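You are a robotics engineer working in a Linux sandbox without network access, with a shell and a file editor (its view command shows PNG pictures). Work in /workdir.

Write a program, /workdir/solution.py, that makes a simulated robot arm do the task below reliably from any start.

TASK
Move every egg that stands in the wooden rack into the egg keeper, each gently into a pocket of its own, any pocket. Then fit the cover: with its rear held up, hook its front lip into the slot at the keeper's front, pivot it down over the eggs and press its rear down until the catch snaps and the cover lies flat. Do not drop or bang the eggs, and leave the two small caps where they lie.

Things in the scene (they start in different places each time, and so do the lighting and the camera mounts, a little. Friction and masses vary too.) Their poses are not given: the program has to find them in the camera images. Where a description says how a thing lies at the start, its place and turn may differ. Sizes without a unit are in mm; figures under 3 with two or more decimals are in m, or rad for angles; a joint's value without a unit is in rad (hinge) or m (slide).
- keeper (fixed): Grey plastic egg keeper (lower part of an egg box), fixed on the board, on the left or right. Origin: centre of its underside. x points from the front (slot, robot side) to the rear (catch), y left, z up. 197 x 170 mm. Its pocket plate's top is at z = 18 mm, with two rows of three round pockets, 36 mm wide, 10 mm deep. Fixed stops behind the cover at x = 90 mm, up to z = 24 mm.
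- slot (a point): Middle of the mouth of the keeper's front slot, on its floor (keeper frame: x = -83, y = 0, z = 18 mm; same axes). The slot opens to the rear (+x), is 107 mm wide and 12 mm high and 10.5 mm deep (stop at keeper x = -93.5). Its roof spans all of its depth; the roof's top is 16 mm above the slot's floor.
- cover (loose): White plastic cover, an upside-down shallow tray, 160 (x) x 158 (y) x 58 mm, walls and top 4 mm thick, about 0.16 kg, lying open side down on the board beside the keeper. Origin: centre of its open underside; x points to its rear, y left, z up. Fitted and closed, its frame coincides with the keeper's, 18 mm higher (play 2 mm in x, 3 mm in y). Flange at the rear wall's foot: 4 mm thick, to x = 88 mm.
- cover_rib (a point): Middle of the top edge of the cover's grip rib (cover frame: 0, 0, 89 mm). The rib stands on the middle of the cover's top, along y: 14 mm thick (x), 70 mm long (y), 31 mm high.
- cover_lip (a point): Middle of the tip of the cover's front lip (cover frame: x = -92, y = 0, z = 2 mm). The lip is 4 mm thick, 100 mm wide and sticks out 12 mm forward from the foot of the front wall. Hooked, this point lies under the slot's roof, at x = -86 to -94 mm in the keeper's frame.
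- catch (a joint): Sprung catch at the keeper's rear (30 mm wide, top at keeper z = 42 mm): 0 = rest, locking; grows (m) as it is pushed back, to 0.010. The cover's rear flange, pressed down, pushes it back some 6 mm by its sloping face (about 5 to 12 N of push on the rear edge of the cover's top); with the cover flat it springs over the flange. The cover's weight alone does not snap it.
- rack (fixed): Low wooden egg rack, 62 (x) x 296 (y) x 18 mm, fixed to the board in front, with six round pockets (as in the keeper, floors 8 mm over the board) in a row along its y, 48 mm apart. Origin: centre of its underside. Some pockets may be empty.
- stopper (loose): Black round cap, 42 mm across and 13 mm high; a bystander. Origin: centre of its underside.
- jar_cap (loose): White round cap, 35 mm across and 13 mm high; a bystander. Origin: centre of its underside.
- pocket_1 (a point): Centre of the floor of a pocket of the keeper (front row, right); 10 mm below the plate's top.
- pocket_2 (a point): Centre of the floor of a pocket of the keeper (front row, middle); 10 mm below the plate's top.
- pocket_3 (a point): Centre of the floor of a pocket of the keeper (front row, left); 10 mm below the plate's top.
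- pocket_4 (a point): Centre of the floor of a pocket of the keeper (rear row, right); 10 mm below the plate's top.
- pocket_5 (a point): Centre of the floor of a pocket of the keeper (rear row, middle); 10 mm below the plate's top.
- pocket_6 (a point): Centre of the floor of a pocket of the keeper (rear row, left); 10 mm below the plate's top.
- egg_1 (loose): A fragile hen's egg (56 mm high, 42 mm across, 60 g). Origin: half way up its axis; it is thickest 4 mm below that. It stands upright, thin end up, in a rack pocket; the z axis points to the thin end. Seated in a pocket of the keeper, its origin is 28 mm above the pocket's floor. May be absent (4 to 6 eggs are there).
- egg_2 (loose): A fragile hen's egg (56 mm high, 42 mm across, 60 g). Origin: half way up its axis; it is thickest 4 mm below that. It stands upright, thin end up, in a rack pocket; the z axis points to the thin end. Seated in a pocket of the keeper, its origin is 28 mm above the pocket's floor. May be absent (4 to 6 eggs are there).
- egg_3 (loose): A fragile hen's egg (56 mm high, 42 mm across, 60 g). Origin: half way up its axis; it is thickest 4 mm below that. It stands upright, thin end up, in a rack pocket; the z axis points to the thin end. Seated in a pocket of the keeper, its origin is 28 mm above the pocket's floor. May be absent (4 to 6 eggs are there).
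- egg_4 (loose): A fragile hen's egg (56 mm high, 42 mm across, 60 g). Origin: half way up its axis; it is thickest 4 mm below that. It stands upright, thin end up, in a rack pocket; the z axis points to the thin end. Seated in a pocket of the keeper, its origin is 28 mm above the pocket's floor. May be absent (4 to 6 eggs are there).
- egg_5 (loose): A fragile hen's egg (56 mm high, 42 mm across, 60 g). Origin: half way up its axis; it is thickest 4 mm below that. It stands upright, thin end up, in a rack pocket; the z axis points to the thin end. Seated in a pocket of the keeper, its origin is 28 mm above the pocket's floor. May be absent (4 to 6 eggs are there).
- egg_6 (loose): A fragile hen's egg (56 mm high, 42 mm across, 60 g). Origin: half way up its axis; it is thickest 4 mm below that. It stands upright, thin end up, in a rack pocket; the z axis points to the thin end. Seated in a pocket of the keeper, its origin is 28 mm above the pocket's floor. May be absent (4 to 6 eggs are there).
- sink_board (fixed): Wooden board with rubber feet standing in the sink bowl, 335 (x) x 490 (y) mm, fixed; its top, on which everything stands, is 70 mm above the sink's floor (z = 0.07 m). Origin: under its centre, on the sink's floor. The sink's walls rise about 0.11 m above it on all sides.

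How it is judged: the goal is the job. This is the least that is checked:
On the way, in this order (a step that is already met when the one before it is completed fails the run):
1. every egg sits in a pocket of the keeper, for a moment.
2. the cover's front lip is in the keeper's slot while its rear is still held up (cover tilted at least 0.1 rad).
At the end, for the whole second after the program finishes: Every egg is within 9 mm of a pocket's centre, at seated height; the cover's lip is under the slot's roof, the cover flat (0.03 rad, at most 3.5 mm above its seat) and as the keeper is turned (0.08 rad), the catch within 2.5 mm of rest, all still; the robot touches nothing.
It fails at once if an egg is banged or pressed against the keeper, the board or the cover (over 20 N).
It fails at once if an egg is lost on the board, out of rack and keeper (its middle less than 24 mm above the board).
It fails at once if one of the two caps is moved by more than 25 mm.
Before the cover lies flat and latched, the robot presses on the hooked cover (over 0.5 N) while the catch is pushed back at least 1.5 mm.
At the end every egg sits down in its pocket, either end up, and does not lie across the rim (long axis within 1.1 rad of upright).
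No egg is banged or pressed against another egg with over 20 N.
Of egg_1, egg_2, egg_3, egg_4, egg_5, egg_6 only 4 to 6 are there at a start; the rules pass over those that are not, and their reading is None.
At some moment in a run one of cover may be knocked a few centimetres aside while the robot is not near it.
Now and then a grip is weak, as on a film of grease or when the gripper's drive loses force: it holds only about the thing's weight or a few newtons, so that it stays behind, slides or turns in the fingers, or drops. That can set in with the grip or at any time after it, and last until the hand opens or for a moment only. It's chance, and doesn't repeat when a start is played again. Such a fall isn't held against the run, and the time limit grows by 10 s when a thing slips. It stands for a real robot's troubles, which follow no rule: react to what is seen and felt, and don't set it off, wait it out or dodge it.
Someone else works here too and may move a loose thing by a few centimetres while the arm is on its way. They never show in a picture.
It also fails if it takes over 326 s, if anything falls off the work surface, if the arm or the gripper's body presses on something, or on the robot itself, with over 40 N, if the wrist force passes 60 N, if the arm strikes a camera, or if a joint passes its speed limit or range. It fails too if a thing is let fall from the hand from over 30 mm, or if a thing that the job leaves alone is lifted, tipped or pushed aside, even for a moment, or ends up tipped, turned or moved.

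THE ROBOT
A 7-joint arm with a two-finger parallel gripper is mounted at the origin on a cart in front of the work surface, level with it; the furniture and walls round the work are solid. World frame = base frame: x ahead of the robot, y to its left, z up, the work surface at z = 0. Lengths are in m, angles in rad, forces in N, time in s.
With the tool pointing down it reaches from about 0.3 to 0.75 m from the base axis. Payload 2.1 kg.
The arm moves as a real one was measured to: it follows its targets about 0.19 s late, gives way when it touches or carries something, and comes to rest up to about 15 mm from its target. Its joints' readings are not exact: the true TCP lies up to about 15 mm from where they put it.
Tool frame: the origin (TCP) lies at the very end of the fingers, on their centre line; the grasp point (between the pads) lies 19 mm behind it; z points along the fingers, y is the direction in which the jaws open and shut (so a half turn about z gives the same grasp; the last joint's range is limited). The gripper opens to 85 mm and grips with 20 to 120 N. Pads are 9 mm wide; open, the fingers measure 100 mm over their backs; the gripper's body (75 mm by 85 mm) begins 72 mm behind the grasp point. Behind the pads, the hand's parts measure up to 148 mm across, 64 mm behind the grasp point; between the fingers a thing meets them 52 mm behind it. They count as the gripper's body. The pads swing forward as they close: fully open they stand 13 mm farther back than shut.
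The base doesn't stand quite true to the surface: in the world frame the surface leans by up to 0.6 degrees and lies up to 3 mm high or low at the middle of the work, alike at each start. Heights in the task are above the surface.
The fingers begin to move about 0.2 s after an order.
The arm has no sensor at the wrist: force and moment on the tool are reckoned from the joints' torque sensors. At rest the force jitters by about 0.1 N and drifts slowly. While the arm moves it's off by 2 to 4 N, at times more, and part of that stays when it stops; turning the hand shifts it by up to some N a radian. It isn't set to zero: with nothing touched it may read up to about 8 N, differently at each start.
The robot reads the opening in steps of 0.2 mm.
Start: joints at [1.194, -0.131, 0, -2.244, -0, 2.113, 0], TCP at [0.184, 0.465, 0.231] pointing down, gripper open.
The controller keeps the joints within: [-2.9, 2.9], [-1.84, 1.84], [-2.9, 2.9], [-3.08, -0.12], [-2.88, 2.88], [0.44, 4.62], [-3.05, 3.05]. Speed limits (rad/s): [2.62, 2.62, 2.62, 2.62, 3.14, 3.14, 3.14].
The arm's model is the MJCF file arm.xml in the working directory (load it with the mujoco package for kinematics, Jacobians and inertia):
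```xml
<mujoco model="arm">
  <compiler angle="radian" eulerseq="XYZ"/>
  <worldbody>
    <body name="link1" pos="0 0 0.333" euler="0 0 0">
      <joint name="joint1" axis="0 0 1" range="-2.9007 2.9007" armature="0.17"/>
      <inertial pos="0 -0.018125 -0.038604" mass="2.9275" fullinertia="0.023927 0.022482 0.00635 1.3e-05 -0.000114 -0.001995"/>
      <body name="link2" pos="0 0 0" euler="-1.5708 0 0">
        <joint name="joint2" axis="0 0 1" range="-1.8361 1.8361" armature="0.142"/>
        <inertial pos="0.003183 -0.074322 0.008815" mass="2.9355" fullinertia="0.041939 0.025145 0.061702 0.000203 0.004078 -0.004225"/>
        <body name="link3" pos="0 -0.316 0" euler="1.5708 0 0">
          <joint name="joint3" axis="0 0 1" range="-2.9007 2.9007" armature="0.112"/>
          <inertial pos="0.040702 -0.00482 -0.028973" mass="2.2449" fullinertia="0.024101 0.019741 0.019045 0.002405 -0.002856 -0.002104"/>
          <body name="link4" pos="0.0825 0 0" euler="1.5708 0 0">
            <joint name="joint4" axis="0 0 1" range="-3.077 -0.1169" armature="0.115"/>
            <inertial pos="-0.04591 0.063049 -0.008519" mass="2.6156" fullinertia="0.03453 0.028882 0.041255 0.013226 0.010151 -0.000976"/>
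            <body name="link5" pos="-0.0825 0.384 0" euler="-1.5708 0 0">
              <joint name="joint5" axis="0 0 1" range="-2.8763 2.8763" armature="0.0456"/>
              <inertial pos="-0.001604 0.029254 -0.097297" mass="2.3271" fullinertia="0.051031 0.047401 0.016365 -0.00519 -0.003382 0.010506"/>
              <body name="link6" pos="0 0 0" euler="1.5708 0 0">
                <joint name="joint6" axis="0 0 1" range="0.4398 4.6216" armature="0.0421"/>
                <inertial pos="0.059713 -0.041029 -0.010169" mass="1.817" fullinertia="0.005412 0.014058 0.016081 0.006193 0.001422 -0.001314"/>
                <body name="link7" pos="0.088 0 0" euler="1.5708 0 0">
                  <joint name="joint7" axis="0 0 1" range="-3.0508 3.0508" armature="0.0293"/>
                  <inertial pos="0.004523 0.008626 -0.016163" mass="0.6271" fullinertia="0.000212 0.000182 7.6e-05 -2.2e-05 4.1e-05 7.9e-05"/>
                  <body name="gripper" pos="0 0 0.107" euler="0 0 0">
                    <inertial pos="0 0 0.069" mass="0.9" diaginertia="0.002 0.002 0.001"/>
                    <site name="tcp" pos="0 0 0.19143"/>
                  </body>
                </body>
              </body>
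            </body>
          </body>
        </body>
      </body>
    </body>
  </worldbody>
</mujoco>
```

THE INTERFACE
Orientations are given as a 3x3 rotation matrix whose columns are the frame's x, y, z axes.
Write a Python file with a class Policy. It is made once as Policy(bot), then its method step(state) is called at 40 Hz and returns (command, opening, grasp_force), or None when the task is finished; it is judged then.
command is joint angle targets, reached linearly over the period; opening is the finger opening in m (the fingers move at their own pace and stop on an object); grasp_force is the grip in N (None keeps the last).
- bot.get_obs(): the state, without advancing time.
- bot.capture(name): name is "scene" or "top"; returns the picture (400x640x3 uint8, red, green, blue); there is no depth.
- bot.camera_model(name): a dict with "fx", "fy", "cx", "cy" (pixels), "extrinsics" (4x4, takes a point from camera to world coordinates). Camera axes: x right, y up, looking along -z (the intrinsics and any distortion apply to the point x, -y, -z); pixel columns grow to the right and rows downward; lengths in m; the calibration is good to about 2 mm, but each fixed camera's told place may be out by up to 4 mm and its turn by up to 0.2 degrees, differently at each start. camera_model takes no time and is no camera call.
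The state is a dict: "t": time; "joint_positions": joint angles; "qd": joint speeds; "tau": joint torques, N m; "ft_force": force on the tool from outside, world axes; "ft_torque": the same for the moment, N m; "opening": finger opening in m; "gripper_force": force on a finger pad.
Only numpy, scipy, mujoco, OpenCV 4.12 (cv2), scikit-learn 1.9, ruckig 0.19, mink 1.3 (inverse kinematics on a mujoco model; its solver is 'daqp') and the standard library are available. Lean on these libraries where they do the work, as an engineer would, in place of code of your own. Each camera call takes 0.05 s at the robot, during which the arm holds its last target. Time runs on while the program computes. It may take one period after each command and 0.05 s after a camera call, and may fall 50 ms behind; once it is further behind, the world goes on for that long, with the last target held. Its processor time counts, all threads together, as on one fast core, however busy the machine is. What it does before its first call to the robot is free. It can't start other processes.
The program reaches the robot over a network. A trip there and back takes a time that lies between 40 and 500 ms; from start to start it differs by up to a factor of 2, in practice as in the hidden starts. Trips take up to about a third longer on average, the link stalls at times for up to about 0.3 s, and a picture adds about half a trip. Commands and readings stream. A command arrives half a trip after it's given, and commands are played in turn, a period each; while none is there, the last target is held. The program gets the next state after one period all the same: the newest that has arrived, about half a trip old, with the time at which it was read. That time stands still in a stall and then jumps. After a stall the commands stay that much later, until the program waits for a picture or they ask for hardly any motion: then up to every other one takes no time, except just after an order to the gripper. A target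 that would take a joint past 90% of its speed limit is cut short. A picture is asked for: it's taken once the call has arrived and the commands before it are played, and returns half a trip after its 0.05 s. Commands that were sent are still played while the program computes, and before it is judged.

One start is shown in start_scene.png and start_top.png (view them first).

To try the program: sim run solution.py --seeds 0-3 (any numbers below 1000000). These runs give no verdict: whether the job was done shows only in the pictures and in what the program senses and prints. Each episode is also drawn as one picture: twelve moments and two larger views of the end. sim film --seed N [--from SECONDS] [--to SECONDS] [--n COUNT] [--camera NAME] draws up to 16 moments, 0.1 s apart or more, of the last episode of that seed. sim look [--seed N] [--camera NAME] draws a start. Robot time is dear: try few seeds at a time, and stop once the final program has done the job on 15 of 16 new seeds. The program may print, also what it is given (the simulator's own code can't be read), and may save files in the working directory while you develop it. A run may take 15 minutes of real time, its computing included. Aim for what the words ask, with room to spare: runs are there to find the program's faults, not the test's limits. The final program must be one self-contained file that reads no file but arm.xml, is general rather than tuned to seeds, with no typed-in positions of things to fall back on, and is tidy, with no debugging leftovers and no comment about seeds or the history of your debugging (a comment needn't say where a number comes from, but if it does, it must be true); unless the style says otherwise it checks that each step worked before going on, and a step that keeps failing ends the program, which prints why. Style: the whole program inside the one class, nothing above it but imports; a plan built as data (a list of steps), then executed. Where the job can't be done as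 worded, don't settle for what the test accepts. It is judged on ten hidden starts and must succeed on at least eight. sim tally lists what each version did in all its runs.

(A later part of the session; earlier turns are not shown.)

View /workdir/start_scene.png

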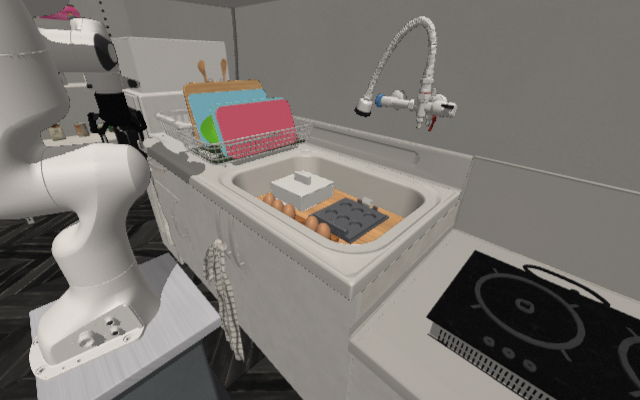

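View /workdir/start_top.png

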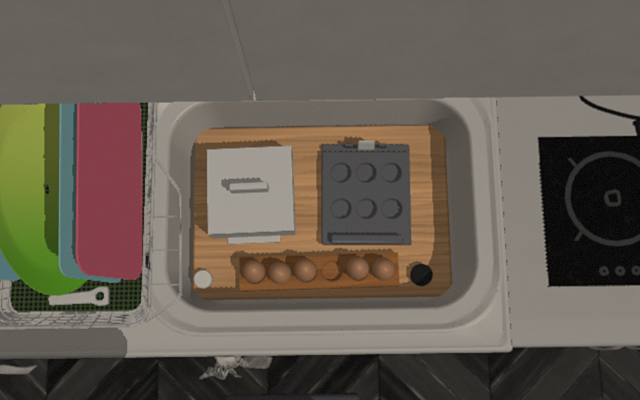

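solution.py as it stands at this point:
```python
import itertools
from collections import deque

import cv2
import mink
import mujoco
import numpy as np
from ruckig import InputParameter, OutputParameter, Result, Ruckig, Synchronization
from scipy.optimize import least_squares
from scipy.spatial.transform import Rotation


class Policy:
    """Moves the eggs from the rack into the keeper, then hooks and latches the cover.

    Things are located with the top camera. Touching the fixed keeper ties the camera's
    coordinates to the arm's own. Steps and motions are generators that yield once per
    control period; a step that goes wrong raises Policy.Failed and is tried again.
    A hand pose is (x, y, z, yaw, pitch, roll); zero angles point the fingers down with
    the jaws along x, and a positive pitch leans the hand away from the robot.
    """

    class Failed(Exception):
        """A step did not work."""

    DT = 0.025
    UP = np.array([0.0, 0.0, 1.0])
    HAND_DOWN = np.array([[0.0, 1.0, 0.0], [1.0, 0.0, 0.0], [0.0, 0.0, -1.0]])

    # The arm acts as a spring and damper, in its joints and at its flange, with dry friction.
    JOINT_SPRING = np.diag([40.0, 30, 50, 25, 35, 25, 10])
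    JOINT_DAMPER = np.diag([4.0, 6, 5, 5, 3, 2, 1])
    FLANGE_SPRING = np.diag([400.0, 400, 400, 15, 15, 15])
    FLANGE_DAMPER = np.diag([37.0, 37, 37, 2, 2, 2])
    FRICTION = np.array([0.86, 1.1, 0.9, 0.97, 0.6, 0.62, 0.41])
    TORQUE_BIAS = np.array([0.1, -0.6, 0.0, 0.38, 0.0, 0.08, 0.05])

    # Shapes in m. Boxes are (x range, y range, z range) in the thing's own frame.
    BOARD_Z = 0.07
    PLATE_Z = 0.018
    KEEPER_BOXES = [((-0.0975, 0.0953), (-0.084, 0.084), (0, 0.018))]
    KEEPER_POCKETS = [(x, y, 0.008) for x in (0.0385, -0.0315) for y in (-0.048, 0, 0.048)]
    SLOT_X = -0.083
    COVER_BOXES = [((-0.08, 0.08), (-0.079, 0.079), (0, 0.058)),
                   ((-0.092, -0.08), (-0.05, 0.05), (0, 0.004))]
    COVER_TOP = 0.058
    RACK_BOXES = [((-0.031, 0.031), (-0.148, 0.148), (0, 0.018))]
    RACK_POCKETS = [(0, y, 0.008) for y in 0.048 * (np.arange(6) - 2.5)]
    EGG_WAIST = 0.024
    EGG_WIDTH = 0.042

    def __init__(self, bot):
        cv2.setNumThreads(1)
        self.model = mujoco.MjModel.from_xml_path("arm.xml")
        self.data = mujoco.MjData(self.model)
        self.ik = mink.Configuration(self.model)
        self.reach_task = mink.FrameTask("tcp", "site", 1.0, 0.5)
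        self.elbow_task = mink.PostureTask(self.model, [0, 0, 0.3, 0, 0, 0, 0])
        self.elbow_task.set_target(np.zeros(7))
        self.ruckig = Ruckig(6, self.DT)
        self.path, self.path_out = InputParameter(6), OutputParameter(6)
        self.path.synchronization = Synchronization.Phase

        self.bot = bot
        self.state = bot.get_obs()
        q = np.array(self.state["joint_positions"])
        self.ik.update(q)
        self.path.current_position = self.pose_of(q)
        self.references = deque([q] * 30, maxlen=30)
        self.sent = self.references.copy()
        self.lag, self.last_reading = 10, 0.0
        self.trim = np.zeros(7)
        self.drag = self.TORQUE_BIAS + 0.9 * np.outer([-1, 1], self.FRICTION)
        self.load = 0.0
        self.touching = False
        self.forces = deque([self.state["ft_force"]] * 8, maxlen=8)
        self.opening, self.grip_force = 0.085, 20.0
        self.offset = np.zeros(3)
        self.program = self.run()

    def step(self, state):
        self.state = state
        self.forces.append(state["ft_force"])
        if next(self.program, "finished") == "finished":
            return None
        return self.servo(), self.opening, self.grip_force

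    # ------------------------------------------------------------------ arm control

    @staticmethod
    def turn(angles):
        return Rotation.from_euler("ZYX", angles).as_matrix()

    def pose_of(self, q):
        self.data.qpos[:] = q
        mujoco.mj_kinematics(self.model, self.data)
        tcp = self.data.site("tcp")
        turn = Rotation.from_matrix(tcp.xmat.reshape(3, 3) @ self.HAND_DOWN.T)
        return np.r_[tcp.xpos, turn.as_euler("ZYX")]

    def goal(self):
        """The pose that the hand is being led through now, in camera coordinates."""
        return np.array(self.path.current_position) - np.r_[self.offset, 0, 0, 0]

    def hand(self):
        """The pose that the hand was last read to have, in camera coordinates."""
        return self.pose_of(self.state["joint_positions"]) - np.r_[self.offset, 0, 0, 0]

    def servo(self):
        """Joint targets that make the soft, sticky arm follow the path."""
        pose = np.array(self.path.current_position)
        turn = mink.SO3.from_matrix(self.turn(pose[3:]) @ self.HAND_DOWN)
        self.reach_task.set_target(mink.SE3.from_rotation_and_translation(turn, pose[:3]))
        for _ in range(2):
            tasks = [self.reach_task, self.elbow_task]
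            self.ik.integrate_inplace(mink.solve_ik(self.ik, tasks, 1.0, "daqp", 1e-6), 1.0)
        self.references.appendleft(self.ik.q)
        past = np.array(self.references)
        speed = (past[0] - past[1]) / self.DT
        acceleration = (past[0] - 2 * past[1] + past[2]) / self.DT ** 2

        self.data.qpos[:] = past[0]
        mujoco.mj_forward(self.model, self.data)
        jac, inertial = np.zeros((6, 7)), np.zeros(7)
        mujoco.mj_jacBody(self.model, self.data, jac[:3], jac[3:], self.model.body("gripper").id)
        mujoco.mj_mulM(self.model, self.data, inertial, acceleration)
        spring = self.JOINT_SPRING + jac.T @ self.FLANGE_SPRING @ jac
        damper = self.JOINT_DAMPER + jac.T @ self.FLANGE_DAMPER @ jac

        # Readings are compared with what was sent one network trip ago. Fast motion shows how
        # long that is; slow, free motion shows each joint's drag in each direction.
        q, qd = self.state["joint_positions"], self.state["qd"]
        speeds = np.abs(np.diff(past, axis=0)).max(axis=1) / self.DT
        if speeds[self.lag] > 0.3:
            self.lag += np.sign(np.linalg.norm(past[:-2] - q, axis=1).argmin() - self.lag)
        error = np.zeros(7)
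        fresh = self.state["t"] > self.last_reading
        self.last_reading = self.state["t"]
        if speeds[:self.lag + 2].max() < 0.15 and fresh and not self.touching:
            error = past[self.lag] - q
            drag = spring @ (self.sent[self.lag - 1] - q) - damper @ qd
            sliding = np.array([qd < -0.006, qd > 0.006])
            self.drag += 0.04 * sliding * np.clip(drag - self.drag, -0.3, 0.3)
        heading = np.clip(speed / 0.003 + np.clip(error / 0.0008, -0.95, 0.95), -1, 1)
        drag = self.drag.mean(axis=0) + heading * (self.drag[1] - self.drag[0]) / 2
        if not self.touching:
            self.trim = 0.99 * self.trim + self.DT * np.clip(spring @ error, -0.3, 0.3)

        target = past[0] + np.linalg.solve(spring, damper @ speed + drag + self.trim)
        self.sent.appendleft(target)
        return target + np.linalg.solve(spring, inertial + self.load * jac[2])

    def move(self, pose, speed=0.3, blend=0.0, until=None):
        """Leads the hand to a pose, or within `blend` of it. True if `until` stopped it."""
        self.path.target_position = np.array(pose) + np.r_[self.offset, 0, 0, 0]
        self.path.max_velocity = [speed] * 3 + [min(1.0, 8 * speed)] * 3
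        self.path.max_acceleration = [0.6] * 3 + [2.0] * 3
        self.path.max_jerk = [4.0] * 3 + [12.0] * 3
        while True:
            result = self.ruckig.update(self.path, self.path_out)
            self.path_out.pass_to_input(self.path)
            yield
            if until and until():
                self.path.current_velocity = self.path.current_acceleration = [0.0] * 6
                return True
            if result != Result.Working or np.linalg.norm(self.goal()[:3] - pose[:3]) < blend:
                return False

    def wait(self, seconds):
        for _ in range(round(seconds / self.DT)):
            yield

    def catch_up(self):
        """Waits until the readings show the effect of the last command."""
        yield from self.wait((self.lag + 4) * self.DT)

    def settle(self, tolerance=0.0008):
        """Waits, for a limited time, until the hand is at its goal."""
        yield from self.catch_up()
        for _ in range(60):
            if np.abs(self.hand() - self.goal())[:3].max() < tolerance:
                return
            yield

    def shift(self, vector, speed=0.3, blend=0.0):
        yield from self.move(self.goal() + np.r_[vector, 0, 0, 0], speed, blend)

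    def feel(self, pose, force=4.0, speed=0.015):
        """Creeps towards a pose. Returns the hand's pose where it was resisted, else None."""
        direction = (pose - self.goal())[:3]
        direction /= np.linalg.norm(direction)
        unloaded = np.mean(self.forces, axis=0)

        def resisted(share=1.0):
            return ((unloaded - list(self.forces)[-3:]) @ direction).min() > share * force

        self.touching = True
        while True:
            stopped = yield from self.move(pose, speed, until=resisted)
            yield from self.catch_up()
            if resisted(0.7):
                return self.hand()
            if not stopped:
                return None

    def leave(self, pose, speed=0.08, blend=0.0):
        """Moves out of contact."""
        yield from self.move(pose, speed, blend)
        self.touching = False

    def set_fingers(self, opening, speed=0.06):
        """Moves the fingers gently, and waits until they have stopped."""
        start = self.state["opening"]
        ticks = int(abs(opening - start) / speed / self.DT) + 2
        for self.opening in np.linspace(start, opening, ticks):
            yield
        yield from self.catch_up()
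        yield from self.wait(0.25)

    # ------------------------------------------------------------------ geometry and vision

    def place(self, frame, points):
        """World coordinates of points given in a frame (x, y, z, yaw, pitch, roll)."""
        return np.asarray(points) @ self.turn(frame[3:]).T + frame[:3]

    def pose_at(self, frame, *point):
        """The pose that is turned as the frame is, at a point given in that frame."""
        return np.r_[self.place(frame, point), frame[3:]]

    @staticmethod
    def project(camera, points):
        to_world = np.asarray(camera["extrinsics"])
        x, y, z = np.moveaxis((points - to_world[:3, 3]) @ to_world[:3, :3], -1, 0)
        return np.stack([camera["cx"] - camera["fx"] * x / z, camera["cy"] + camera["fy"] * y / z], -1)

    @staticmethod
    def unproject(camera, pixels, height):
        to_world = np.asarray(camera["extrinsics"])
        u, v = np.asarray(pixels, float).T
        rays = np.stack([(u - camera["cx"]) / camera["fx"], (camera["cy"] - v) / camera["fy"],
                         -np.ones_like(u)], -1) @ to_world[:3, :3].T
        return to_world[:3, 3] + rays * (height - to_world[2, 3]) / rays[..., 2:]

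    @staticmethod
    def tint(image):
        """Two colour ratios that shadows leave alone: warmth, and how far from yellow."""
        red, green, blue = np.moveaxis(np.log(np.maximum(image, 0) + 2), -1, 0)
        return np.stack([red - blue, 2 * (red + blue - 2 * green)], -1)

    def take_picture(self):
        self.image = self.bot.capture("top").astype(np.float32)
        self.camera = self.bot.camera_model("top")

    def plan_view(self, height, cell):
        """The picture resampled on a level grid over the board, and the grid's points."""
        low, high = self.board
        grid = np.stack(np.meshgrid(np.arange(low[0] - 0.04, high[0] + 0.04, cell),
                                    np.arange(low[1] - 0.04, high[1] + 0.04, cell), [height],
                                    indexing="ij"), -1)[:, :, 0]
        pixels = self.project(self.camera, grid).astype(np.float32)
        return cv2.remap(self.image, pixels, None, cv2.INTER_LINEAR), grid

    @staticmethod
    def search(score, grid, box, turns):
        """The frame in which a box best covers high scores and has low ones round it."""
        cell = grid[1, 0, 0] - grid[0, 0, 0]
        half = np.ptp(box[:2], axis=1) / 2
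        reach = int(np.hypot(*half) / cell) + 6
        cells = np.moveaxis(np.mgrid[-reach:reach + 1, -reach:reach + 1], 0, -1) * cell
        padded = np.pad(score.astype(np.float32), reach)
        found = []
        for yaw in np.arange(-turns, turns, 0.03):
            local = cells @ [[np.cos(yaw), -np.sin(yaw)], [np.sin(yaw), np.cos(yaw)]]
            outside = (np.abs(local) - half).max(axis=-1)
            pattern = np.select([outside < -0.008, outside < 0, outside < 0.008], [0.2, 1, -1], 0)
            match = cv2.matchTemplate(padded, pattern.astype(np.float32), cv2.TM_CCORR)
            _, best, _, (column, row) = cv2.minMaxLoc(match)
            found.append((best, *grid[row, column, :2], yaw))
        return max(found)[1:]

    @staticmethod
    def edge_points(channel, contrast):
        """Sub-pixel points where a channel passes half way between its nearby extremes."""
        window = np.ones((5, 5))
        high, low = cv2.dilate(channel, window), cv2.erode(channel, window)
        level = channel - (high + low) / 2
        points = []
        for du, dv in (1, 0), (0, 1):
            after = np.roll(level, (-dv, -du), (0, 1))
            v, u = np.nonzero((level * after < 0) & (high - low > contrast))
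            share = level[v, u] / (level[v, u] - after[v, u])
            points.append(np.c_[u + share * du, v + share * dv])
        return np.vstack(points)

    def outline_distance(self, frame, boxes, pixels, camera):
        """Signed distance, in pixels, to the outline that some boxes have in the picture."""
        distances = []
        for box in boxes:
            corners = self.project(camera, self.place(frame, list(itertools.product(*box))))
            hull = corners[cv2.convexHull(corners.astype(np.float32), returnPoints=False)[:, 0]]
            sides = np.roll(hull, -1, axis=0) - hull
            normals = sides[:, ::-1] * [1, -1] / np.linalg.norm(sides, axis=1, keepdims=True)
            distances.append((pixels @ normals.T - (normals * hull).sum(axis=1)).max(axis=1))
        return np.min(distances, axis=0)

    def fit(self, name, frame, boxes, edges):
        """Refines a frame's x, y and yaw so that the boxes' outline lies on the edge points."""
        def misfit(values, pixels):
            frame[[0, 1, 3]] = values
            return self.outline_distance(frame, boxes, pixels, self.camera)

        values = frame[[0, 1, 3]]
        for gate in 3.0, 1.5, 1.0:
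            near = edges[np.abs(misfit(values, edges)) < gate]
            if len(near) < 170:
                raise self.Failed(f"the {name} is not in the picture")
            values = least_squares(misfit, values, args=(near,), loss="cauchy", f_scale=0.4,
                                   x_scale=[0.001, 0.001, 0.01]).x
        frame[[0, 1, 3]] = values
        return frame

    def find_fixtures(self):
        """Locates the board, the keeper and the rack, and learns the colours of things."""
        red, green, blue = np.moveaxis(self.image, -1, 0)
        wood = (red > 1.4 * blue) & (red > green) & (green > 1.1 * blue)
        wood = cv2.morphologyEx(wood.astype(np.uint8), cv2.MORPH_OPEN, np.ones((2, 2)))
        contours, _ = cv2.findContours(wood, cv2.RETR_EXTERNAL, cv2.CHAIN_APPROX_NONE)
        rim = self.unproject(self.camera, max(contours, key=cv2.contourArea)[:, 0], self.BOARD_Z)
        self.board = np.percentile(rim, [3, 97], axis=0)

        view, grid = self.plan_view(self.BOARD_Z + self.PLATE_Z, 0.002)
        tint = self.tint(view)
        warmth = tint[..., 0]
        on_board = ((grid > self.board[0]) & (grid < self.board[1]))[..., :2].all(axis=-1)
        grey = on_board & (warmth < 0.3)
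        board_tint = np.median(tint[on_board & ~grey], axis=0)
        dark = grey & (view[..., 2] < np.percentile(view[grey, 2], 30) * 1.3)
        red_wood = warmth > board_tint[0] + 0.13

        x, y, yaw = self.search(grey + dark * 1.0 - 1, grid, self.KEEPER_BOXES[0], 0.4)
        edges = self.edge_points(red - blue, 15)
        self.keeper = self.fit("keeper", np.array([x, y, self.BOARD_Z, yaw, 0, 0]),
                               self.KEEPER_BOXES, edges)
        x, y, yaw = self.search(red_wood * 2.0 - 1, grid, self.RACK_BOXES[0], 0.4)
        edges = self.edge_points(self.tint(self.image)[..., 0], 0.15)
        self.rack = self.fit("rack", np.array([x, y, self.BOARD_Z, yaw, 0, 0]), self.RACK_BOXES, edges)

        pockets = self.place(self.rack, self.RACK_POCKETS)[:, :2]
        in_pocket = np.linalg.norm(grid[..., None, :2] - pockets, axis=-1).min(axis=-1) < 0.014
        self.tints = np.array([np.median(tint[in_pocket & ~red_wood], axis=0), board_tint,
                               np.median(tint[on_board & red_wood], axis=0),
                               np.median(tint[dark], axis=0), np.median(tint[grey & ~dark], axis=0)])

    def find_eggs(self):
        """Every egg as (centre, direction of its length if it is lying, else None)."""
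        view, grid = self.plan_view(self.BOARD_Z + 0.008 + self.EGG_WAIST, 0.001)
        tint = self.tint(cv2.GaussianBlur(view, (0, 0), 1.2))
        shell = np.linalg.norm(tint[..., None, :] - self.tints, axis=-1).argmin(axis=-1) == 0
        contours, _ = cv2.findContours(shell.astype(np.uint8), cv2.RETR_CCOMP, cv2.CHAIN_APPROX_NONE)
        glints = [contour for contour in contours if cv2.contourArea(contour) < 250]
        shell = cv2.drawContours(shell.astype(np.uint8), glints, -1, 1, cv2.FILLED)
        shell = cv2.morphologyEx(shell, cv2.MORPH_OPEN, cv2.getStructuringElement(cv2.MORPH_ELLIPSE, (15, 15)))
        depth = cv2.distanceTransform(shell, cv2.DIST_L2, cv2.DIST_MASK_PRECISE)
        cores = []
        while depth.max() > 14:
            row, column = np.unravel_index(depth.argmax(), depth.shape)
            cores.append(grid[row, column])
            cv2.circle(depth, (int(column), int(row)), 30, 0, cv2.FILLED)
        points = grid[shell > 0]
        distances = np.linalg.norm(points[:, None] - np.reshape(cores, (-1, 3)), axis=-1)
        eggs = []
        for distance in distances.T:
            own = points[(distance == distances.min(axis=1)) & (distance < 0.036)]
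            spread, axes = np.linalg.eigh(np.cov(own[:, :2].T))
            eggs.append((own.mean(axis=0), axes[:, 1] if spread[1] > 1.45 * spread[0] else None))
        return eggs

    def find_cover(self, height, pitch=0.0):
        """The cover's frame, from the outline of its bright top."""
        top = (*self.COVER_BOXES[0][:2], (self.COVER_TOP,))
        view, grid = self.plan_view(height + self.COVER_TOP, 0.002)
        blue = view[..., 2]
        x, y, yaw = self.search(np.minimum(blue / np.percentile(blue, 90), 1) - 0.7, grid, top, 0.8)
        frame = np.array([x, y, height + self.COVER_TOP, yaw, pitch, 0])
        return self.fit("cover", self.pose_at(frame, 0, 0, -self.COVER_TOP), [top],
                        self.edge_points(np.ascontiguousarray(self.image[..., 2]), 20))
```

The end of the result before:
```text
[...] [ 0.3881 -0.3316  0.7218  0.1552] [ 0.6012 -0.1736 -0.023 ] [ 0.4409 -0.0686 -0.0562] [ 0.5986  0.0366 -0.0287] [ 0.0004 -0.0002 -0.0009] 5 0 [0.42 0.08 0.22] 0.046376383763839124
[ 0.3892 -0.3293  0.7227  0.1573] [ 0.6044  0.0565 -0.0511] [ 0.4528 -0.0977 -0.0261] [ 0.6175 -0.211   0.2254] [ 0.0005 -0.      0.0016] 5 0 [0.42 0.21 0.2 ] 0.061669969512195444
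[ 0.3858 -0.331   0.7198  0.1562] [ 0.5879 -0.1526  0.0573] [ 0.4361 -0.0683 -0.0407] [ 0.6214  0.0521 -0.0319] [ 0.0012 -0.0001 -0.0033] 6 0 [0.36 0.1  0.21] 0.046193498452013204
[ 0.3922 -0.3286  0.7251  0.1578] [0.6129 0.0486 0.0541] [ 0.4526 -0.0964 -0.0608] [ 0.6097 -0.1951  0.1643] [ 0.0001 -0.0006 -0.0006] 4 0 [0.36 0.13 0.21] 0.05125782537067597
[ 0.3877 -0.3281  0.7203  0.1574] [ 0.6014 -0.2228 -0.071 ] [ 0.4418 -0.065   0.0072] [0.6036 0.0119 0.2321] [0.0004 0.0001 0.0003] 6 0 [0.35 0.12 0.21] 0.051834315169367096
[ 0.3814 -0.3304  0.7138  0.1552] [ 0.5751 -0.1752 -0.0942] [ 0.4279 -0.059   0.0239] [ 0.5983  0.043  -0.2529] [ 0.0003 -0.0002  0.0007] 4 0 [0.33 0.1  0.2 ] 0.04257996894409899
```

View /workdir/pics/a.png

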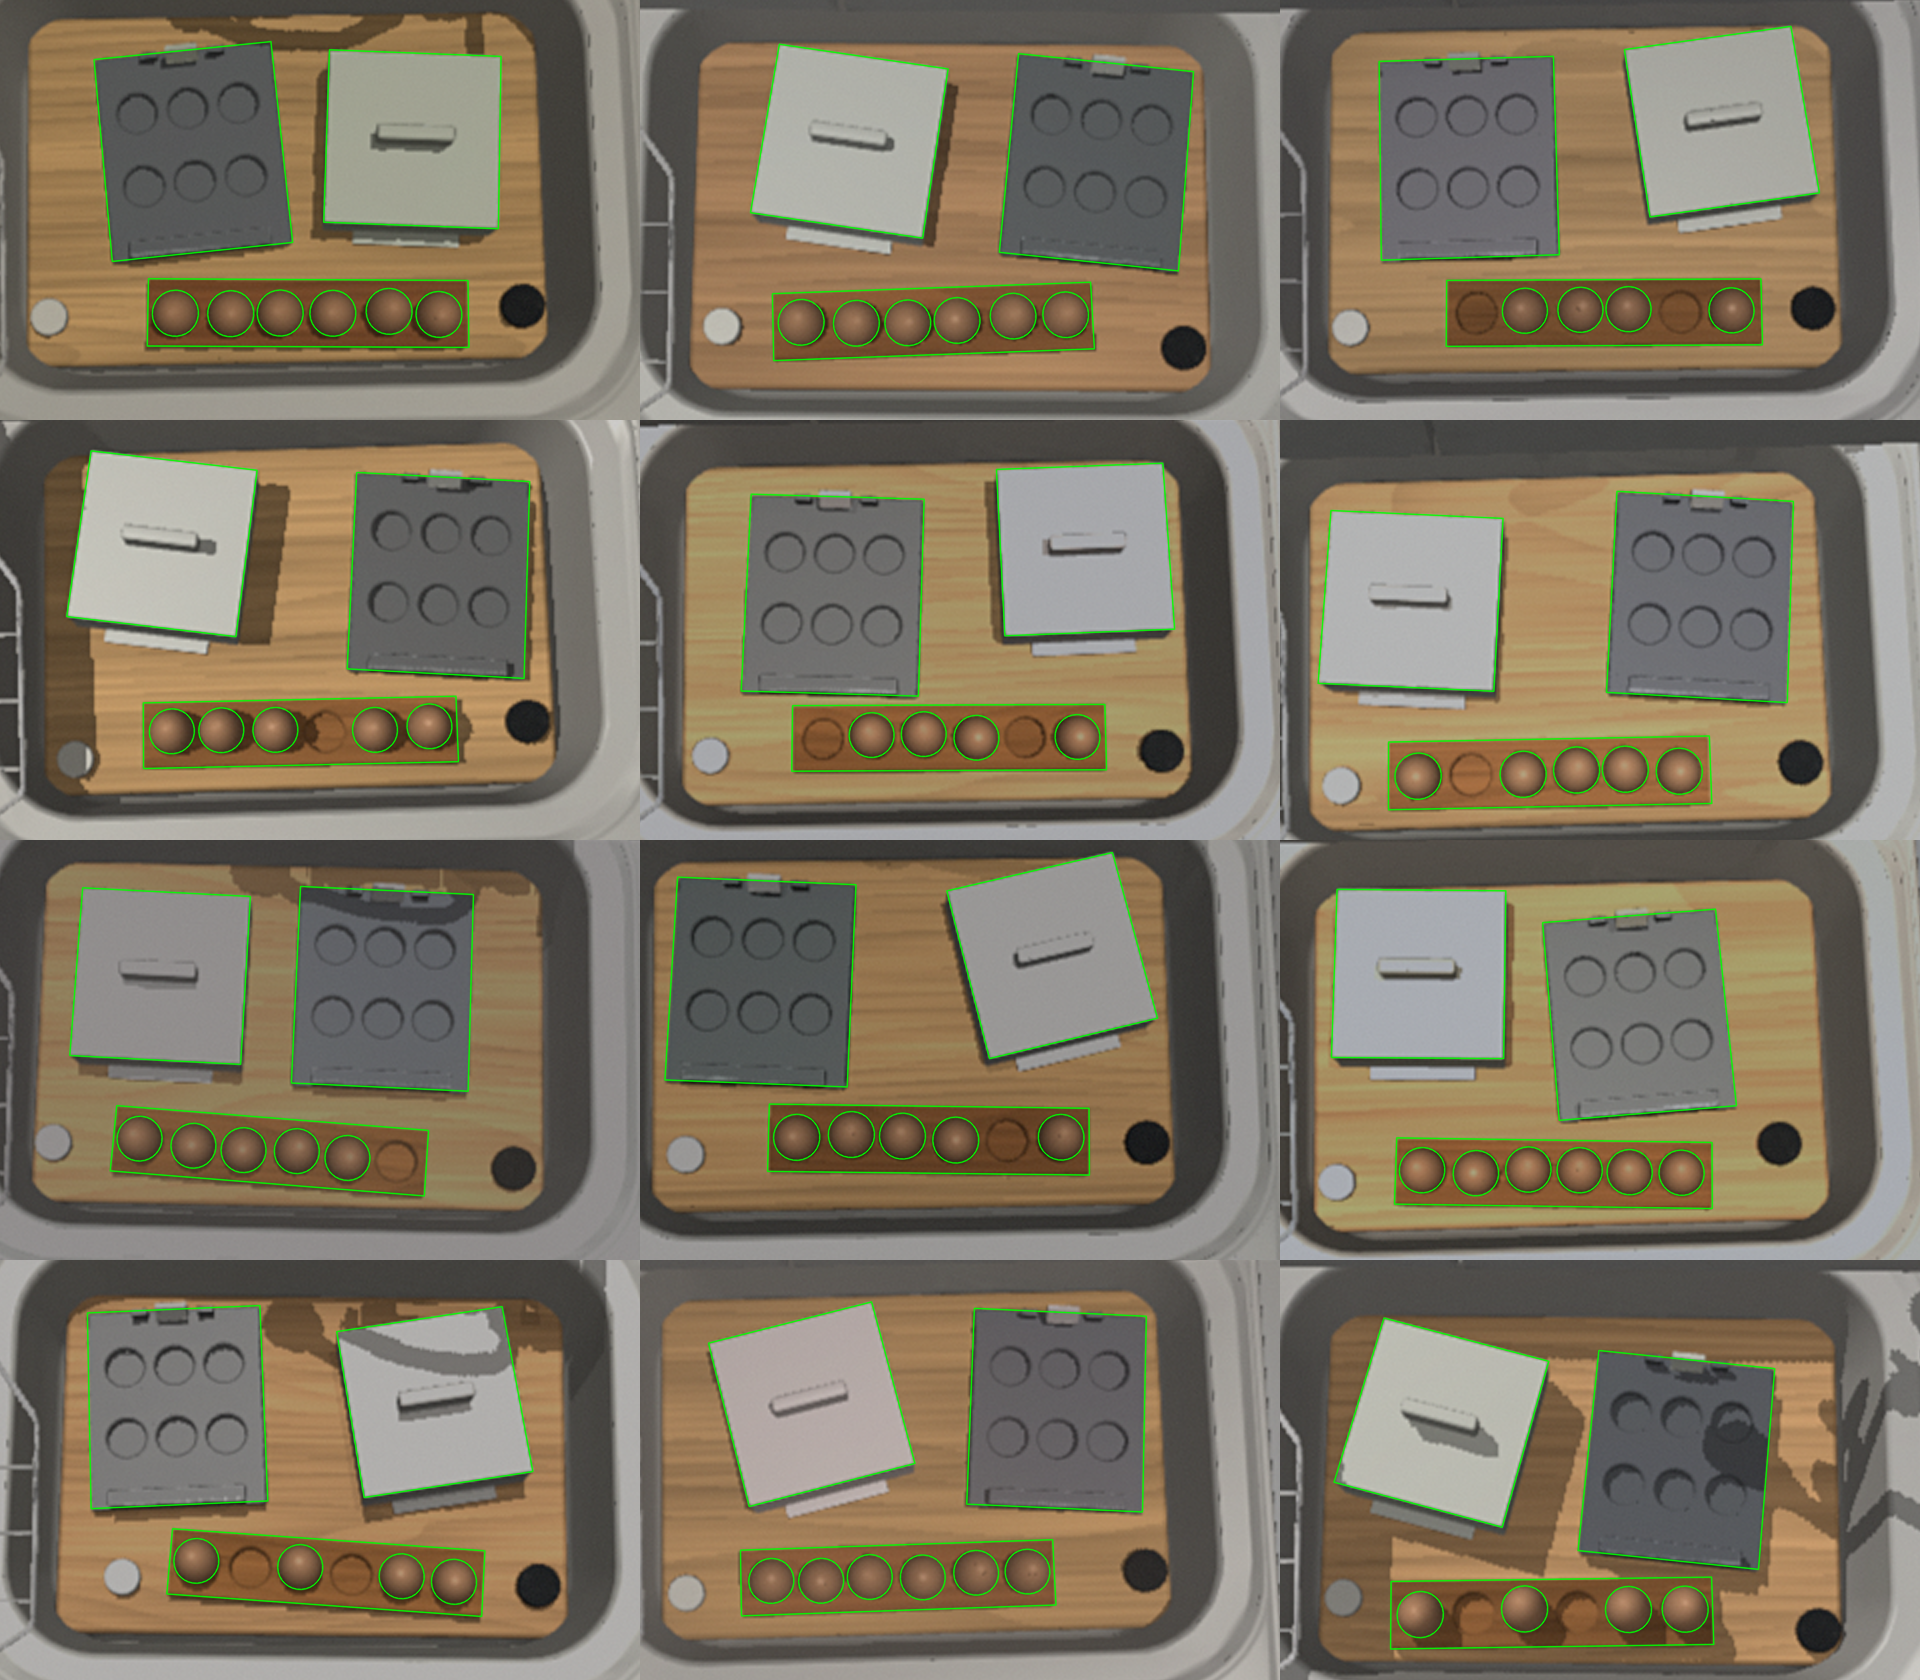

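```bash
cd /workdir; cat >> solution.py <<'E'

    # ------------------------------------------------------------------ the plan

    def run(self):
        """Executes the plan: (what, step, tries)."""
        plan = [("survey the board", self.survey, 3),
                ("go to the sink", self.go_to_sink, 1),
                ("touch the keeper", self.calibrate, 2),
                *[("move an egg", self.move_egg, 4)] * len(self.RACK_POCKETS),
                ("hook the cover", self.hook_cover, 4),
                ("latch the cover", self.latch_cover, 3)]
        for what, action, tries in plan:
            for _ in range(tries):
                try:
                    yield from action()
                    break
                except self.Failed as reason:
                    print(f"{self.state['t']:.0f} s: could not {what}: {reason}")
                    yield from self.rise()
            else:
                print(f"Giving up: could not {what} in {tries} tries.")
                return
        print(f"Done: {self.egg_count} eggs are in the keeper and the cover is latched.")

    def survey(self):
        yield from self.wait(0.1)
        self.take_picture()
        self.find_fixtures()
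        self.eggs = self.find_eggs()
        self.egg_count = len(self.eggs)
        if not 4 <= self.egg_count <= 6:
            raise self.Failed(f"{self.egg_count} eggs seen")

    def go_to_sink(self):
        """Swings round on a tight arc, clear of what stands on the counter."""
        start = self.goal()
        for bearing in np.arctan2(start[1], start[0]) * np.array([0.85, 0.5, 0.15]):
            yield from self.move([0.36 * np.cos(bearing), 0.36 * np.sin(bearing), 0.33,
                                  -bearing, 0, 0], blend=0.08)

    def rise(self, height=None):
        pose = self.goal()
        pose[2] = max(pose[2], height or self.TRAVEL_Z)
        yield from self.leave(pose, 0.15, blend=0.015)

    def go_over(self, pose, speed=0.3):
        yield from self.move(np.r_[pose[:2], self.TRAVEL_Z, pose[3:]], speed, blend=0.015)

    def look(self):
        """Draws the arm back over the sink's rim and takes a picture of the board."""
        yield from self.rise(self.TRAVEL_Z + 0.02)
        y = np.clip(self.goal()[1], -0.15, 0.0)
        yield from self.move([self.board[0, 0] - 0.085, y, self.RIM_Z + 0.07, 0, 0, 0])
        self.take_picture()
        self.eggs = self.find_eggs()

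    def correct(self, axis, felt, expected):
        """Shifts the camera-to-arm offset so that a felt point agrees along a keeper axis."""
        direction = self.turn(self.keeper[3:])[:, axis]
        if felt is None:
            raise self.Failed("nothing was felt where the keeper should be")
        self.offset += direction * (direction @ (felt[:3] - expected[:3]))

    def calibrate(self):
        """Feels the keeper's plate (z), its slot (x) and a pocket's sides (y) with shut fingers."""
        def at(x, y, z):
            return self.pose_at(self.keeper, x, y, self.PLATE_Z + z)

        self.opening = 0.0
        x, y = 0.0035, 0.024
        yield from self.move(at(x, y, 0.12), blend=0.02)
        yield from self.move(at(x, y, 0.022), 0.15)
        yield from self.settle()
        self.correct(2, (yield from self.feel(at(x, y, -0.025))), at(x, y, 0))

        yield from self.leave(at(x, y, 0.007))
        yield from self.move(at(-0.052, 0, 0.007), 0.1)
        yield from self.settle()
        self.correct(0, (yield from self.feel(at(-0.105, 0, 0.007))), at(self.SLOT_X + self.FINGER, 0, 0))

        x = self.KEEPER_POCKETS[-1][0]
        for y in 0.0, 0.012, -0.012:
            yield from self.leave(at(x, y, 0.007))
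            yield from self.settle()
            if (yield from self.feel(at(x, y, -0.007), force=3.0)) is None and self.hand()[2] < at(x, y, -0.003)[2]:
                break
        else:
            raise self.Failed("the fingers found no pocket")
        left = yield from self.feel(at(x, y + 0.04, -0.007))
        if left is None:
            raise self.Failed("the pocket's side was not felt")
        y = self.local(self.keeper, left[:3])[1] - 0.015
        yield from self.leave(at(x, y, -0.007), 0.04)
        yield from self.settle(0.002)
        right = yield from self.feel(at(x, y - 0.03, -0.007))
        self.correct(1, None if right is None else (left + right) / 2, at(x, 0, 0))
        yield from self.leave(at(x, 0, -0.007), 0.04)

    def local(self, frame, points):
        return (np.asarray(points) - frame[:3]) @ self.turn(frame[3:])

    def sort_eggs(self):
        """The eggs still to be moved and the keeper's free pockets, by the last picture."""
        pockets = self.place(self.keeper, self.KEEPER_POCKETS)
        waiting, free = [], np.ones(len(pockets), bool)
        for centre, lying in self.eggs:
            distances = np.linalg.norm((pockets - centre)[:, :2], axis=1)
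            free &= distances > 0.03
            if distances.min() > 0.007 or lying is not None:
                waiting.append((centre, lying))
        return waiting, pockets[free]

    def holding(self, width):
        return self.state["opening"] > width - 0.006

    def move_egg(self):
        waiting, free = self.sort_eggs()
        if not waiting:
            return
        seated = len(self.eggs) - len(waiting)
        centre, lying = min(waiting, key=lambda egg: abs(egg[0][1] - self.keeper[1]))
        try:
            yield from self.pick_egg(centre)
            yield from self.place_egg(free[0])
        finally:
            pass
        yield from self.look()
        if len(self.eggs) - len(self.sort_eggs()[0]) <= seated:
            raise self.Failed("the egg is not in its pocket")

    def pick_egg(self, centre):
        lean = np.clip((0.062 - (centre[0] - self.board[0, 0])) / 0.075, 0, 0.28)
        frame = np.r_[centre, self.rack[3], lean, 0]
        self.opening, self.grip_force = 0.058, 25.0
        yield from self.rise()
        yield from self.move(self.pose_at(frame, 0, 0, 0.11), blend=0.03)
        yield from self.move(self.pose_at(frame, 0, 0, 0.032), 0.2)
        yield from self.settle(0.0015)
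        yield from self.move(self.pose_at(frame, 0, 0, -self.EGG_GRIP), 0.05)
        yield from self.settle()
        self.touching = True
        yield from self.set_fingers(0.034, 0.04)
        if not self.holding(self.EGG_WIDTH):
            raise self.Failed("the fingers closed on nothing")
        self.load = 0.6
        yield from self.leave(self.pose_at(frame, 0.002, 0, 0.015), 0.05, blend=0.005)
        yield from self.rise()

    def place_egg(self, floor):
        seat = np.r_[floor + self.UP * (self.EGG_WAIST - self.EGG_GRIP), self.keeper[3:]]
        up = np.r_[self.UP, 0, 0, 0]
        yield from self.go_over(seat, 0.25)
        yield from self.move(seat + 0.016 * up, 0.12)
        yield from self.settle()
        if not self.holding(self.EGG_WIDTH):
            raise self.Failed("the egg slipped from the fingers")
        yield from self.feel(seat - 0.002 * up, force=3.0, speed=0.012)
        self.load = 0.0
        yield from self.set_fingers(0.054, 0.04)
        yield from self.leave(seat + 0.045 * up, 0.08, blend=0.015)

    def hook_cover(self):
        cover = self.find_cover(self.BOARD_Z)
        self.opening, self.grip_force = 0.05, 60.0
        grip = np.array([0, 0, self.COVER_TOP + 0.005])
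        yield from self.move(self.pose_at(cover, 0, 0, 0.14), blend=0.02)
        yield from self.move(self.pose_at(cover, 0, 0, 0.1), 0.15)
        yield from self.look()
        cover = self.find_cover(self.BOARD_Z)
        yield from self.move(self.pose_at(cover, 0, 0, 0.14), blend=0.02)
        yield from self.move(self.pose_at(cover, 0, 0, 0.1), 0.15)
        yield from self.settle(0.0015)
        yield from self.move(self.pose_at(cover, *grip), 0.05)
        yield from self.settle()
        self.touching = True
        yield from self.set_fingers(0.004)
        if not self.holding(0.014):
            raise self.Failed("the fingers closed on nothing")
        self.load = 1.6
        yield from self.leave(self.pose_at(cover, 0, 0, grip[2] + 0.09), 0.08, blend=0.01)

        def lip_at(x, z, tilt):
            """The hand's pose with the underside of the lip's tip at x, z over the plate."""
            lip = self.pose_at(self.keeper, x, 0, self.PLATE_Z + z) - [0, 0, 0, 0, tilt, 0]
            return self.pose_at(lip, *(grip + [0.092, 0, 0]))

        yield from self.move(lip_at(-0.077, 0.065, 0.22), 0.15)
        yield from self.settle()
        yield from self.move(lip_at(-0.077, 0.012, 0.22), 0.04)
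        yield from self.settle()
        felt = yield from self.feel(lip_at(-0.077, -0.01, 0.22), force=2.5, speed=0.012)
        print("floor", felt - lip_at(-0.077, 0, 0.22))
        z = felt[2] - lip_at(-0.077, 0, 0.22)[2]
        yield from self.leave(lip_at(-0.077, z + 0.002, 0.22), 0.03)
        yield from self.settle()
        felt = yield from self.feel(lip_at(-0.104, z + 0.002, 0.22), force=3.0, speed=0.012)
        print("stop", felt - lip_at(-0.092, z, 0.22))
        x = -0.092 + self.local(np.r_[lip_at(-0.092, z, 0.22)[:3], self.keeper[3:]], felt[:3])[0]
        yield from self.move(lip_at(x - 0.001, z, 0.22), 0.03)
        felt = yield from self.feel(lip_at(x - 0.002, z, 0.03), force=3.0, speed=0.012)
        print("pivot", felt, self.hand() - lip_at(x, z, -self.hand()[4]))
        self.load = 0.0
        yield from self.move(self.hand(), 0.03)
        yield from self.set_fingers(0.04)
        yield from self.look()
        cover = self.find_cover(self.BOARD_Z + self.PLATE_Z + 0.007, -0.08)
        print("hooked", self.local(self.keeper, self.place(cover, [-0.092, 0, 0])), cover[3] - self.keeper[3])

    def latch_cover(self):
        def at(z):
            return self.pose_at(self.keeper, 0.058, 0, self.PLATE_Z + self.COVER_TOP + z)

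        self.opening = 0.0
        yield from self.move(at(0.06), blend=0.015)
        yield from self.move(at(0.024), 0.1)
        yield from self.settle()
        felt = yield from self.feel(at(-0.04), force=16.0)
        print("press", felt - at(0))
        yield from self.look()
        cover = self.find_cover(self.BOARD_Z + self.PLATE_Z)
        print("latched", self.local(self.keeper, cover[:3]), cover[3] - self.keeper[3])
E
python - <<'E'
s=open('/workdir/solution.py').read()
s=s.replace("    EGG_WIDTH = 0.042\n","    EGG_WIDTH = 0.042\n    EGG_GRIP = 0.009\n    FINGER = 0.0075\n    RIM_Z = 0.18\n    TRAVEL_Z = 0.18\n")
open('/workdir/solution.py','w').write(s)
E
cat > devtail.py <<'E'

import pickle, time
Base=Policy
class Policy(Base):
    def __init__(s,bot):
        np.set_printoptions(precision=4,suppress=True,linewidth=200)
        s.log=[];s.pics=[];cap=bot.capture
        class B:
            get_obs=staticmethod(bot.get_obs);camera_model=staticmethod(bot.camera_model)
            def capture(_,n):
                im=cap(n);s.pics.append((s.state['t'],n,im,bot.camera_model(n)));return im
        super().__init__(B())
    def dump(s):
        n='data/r_%d_%d.pkl'%(s.keeper[0]*1e4,abs(s.keeper[1])*1e4);print(n,'offset',s.offset,'lag',s.lag,'drag',s.drag.round(2).tolist())
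        pickle.dump((s.log,s.pics,dict(keeper=s.keeper,rack=s.rack,board=s.board,tints=s.tints,offset=s.offset)),open(n,'wb'))
    def step(s,st):
        try: r=super().step(st)
        except Exception:
            import traceback;traceback.print_exc();print(traceback.format_exc());r=None
        if r is None or (st['t']>322 and not hasattr(s,'dd')): s.dd=1;s.dump()
        if r is not None: s.log.append(dict(st,goal=s.goal(),hand=s.hand(),lag=s.lag,touch=s.touching,op=s.opening,qc=r[0]))
        return r
    def look(s):
        yield from super().look()
        print('%.1f eggs'%s.state['t'],[(np.round(1000*s.local(s.keeper,c)[:2],1).tolist(),l is not None) for c,l in s.eggs if c[0]>.49],len(s.eggs))
E
cat > exp2.py <<'E'
    def pocket(s,frame,x,y):
        at=lambda dx,dy,z:s.pose_at(frame,x+dx,y+dy,.018+z)
        yield from s.rise();yield from s.go_over(at(0,0,0));yield from s.move(at(0,0,.006),.1);yield from s.settle()
        f=yield from s.feel(at(0,0,-.03));o=[(f-at(0,0,-.01))[2]]
        for d in ((1,0),(-1,0),(0,1),(0,-1)):
            yield from s.leave(at(0,0,o[0]-.007),.04);yield from s.settle(.002)
            f=yield from s.feel(at(.03*d[0],.03*d[1],o[0]-.007));o.append(s.local(frame,f[:3])[abs(d[1])]-(x,y)[abs(d[1])] if f is not None else np.nan)
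        yield from s.leave(at(0,0,-.007),.04)
        o=np.array(o)*1000;print('pocket',at(0,0,0)[:2],'centre',np.round([(o[1]+o[2])/2,(o[3]+o[4])/2,o[0]],1),'half',np.round([(o[1]-o[2])/2,(o[3]-o[4])/2],1))
    def run(s):
        yield from s.survey();yield from s.go_to_sink();yield from s.calibrate();print(s.state['t'],s.offset)
        for i in (4,0): yield from s.pocket(s.keeper,*s.KEEPER_POCKETS[i][:2])
        s.eggs.sort(key=lambda e:e[0][1]);E=list(s.eggs)
        for e,i in((E[0],0),(E[-1],2)):
            yield from s.pick_egg(e[0]);yield from s.place_egg(s.place(s.keeper,s.KEEPER_POCKETS[i]))
        yield from s.look();s.opening=0
        for i in(0,5): yield from s.pocket(s.rack,*s.RACK_POCKETS[i][:2])
        yield from s.rise()
E
cat solution.py devtail.py exp2.py > dev.py; time sim run dev.py --seeds 2-3
```

```text
seed 2: ran (127.79 s, 0.99 s of it while the program computed)
  peaks (forces smoothed over 0.04 s; joint_speed as a share of its limit): {'wrist_N': 11.78, 'joint_speed': 0.6}; upsets: ['cover knocked at 42.6 s', 'cover was moved 19 mm at 76.3 s']
  printed:
    20.9833 [-0.0011 -0.0058  0.0079]
    pocket [ 0.5624 -0.2193] centre [ 2.   0.  -0.4] half [11.3 11.5]
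    pocket [ 0.6282 -0.2729] centre [ 1.5 -0.6  1.6] half [11.2 11.8]
    87.2 eggs [([41.7, 45.9], False), ([41.2, -51.1], False)] 5
    pocket [ 0.4437 -0.2038] centre [ 0.9  1.3 -2.7] half [11.1 12. ]
    pocket [0.4455 0.0362] centre [ 2.6  3.8 -5.1] half [10.1 11.3]
    data/r_5937_2218.pkl offset [-0.0011 -0.0058  0.0079] lag 11 drag [[-0.82, -1.7, -0.81, -0.74, -1.23, -0.49, -0.36], [0.65, 0.68, 0.74, 1.17, 0.92, 0.7, 0.45]]
seed 3: ran (131.08 s, 1.11 s of it while the program computed)
  peaks (forces smoothed over 0.04 s; joint_speed as a share of its limit): {'wrist_N': 14.49, 'joint_speed': 0.6}; upsets: ['cover was moved 25 mm at 4.3 s', 'cover knocked at 35.2 s']
  printed:
    21.575 [0.0041 0.0018 0.0056]
    pocket [0.5623 0.0205] centre [ 2.1 -0.1 -0.5] half [11.3 11.5]
    pocket [ 0.6332 -0.0262] centre [ 1.7 -0.9  1.3] half [11.2 11.9]
    88.3 eggs [([38.8, 50.4], False), ([38.4, -47.2], False)] 4
    pocket [ 0.4417 -0.2264] centre [-0.9 -2.  -0. ] half [10.9 12.6]
    pocket [0.4439 0.0136] centre [ 0.8 -0.  -2.7] half [11.4 12.4]
    data/r_5938_211.pkl offset [0.0041 0.0018 0.0056] lag 11 drag [[-0.87, -1.72, -0.81, -0.73, -1.27, -0.5, -0.35], [0.64, 0.65, 0.77, 1.19, 0.8, 0.75, 0.46]]
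seed 2 drawn, picture: /workdir/pics/film_15_2.png
seed 3 drawn, picture: /workdir/pics/film_15_3.png
2 run

real	8m24.473s
user	0m0.103s
sys	0m0.010s
```

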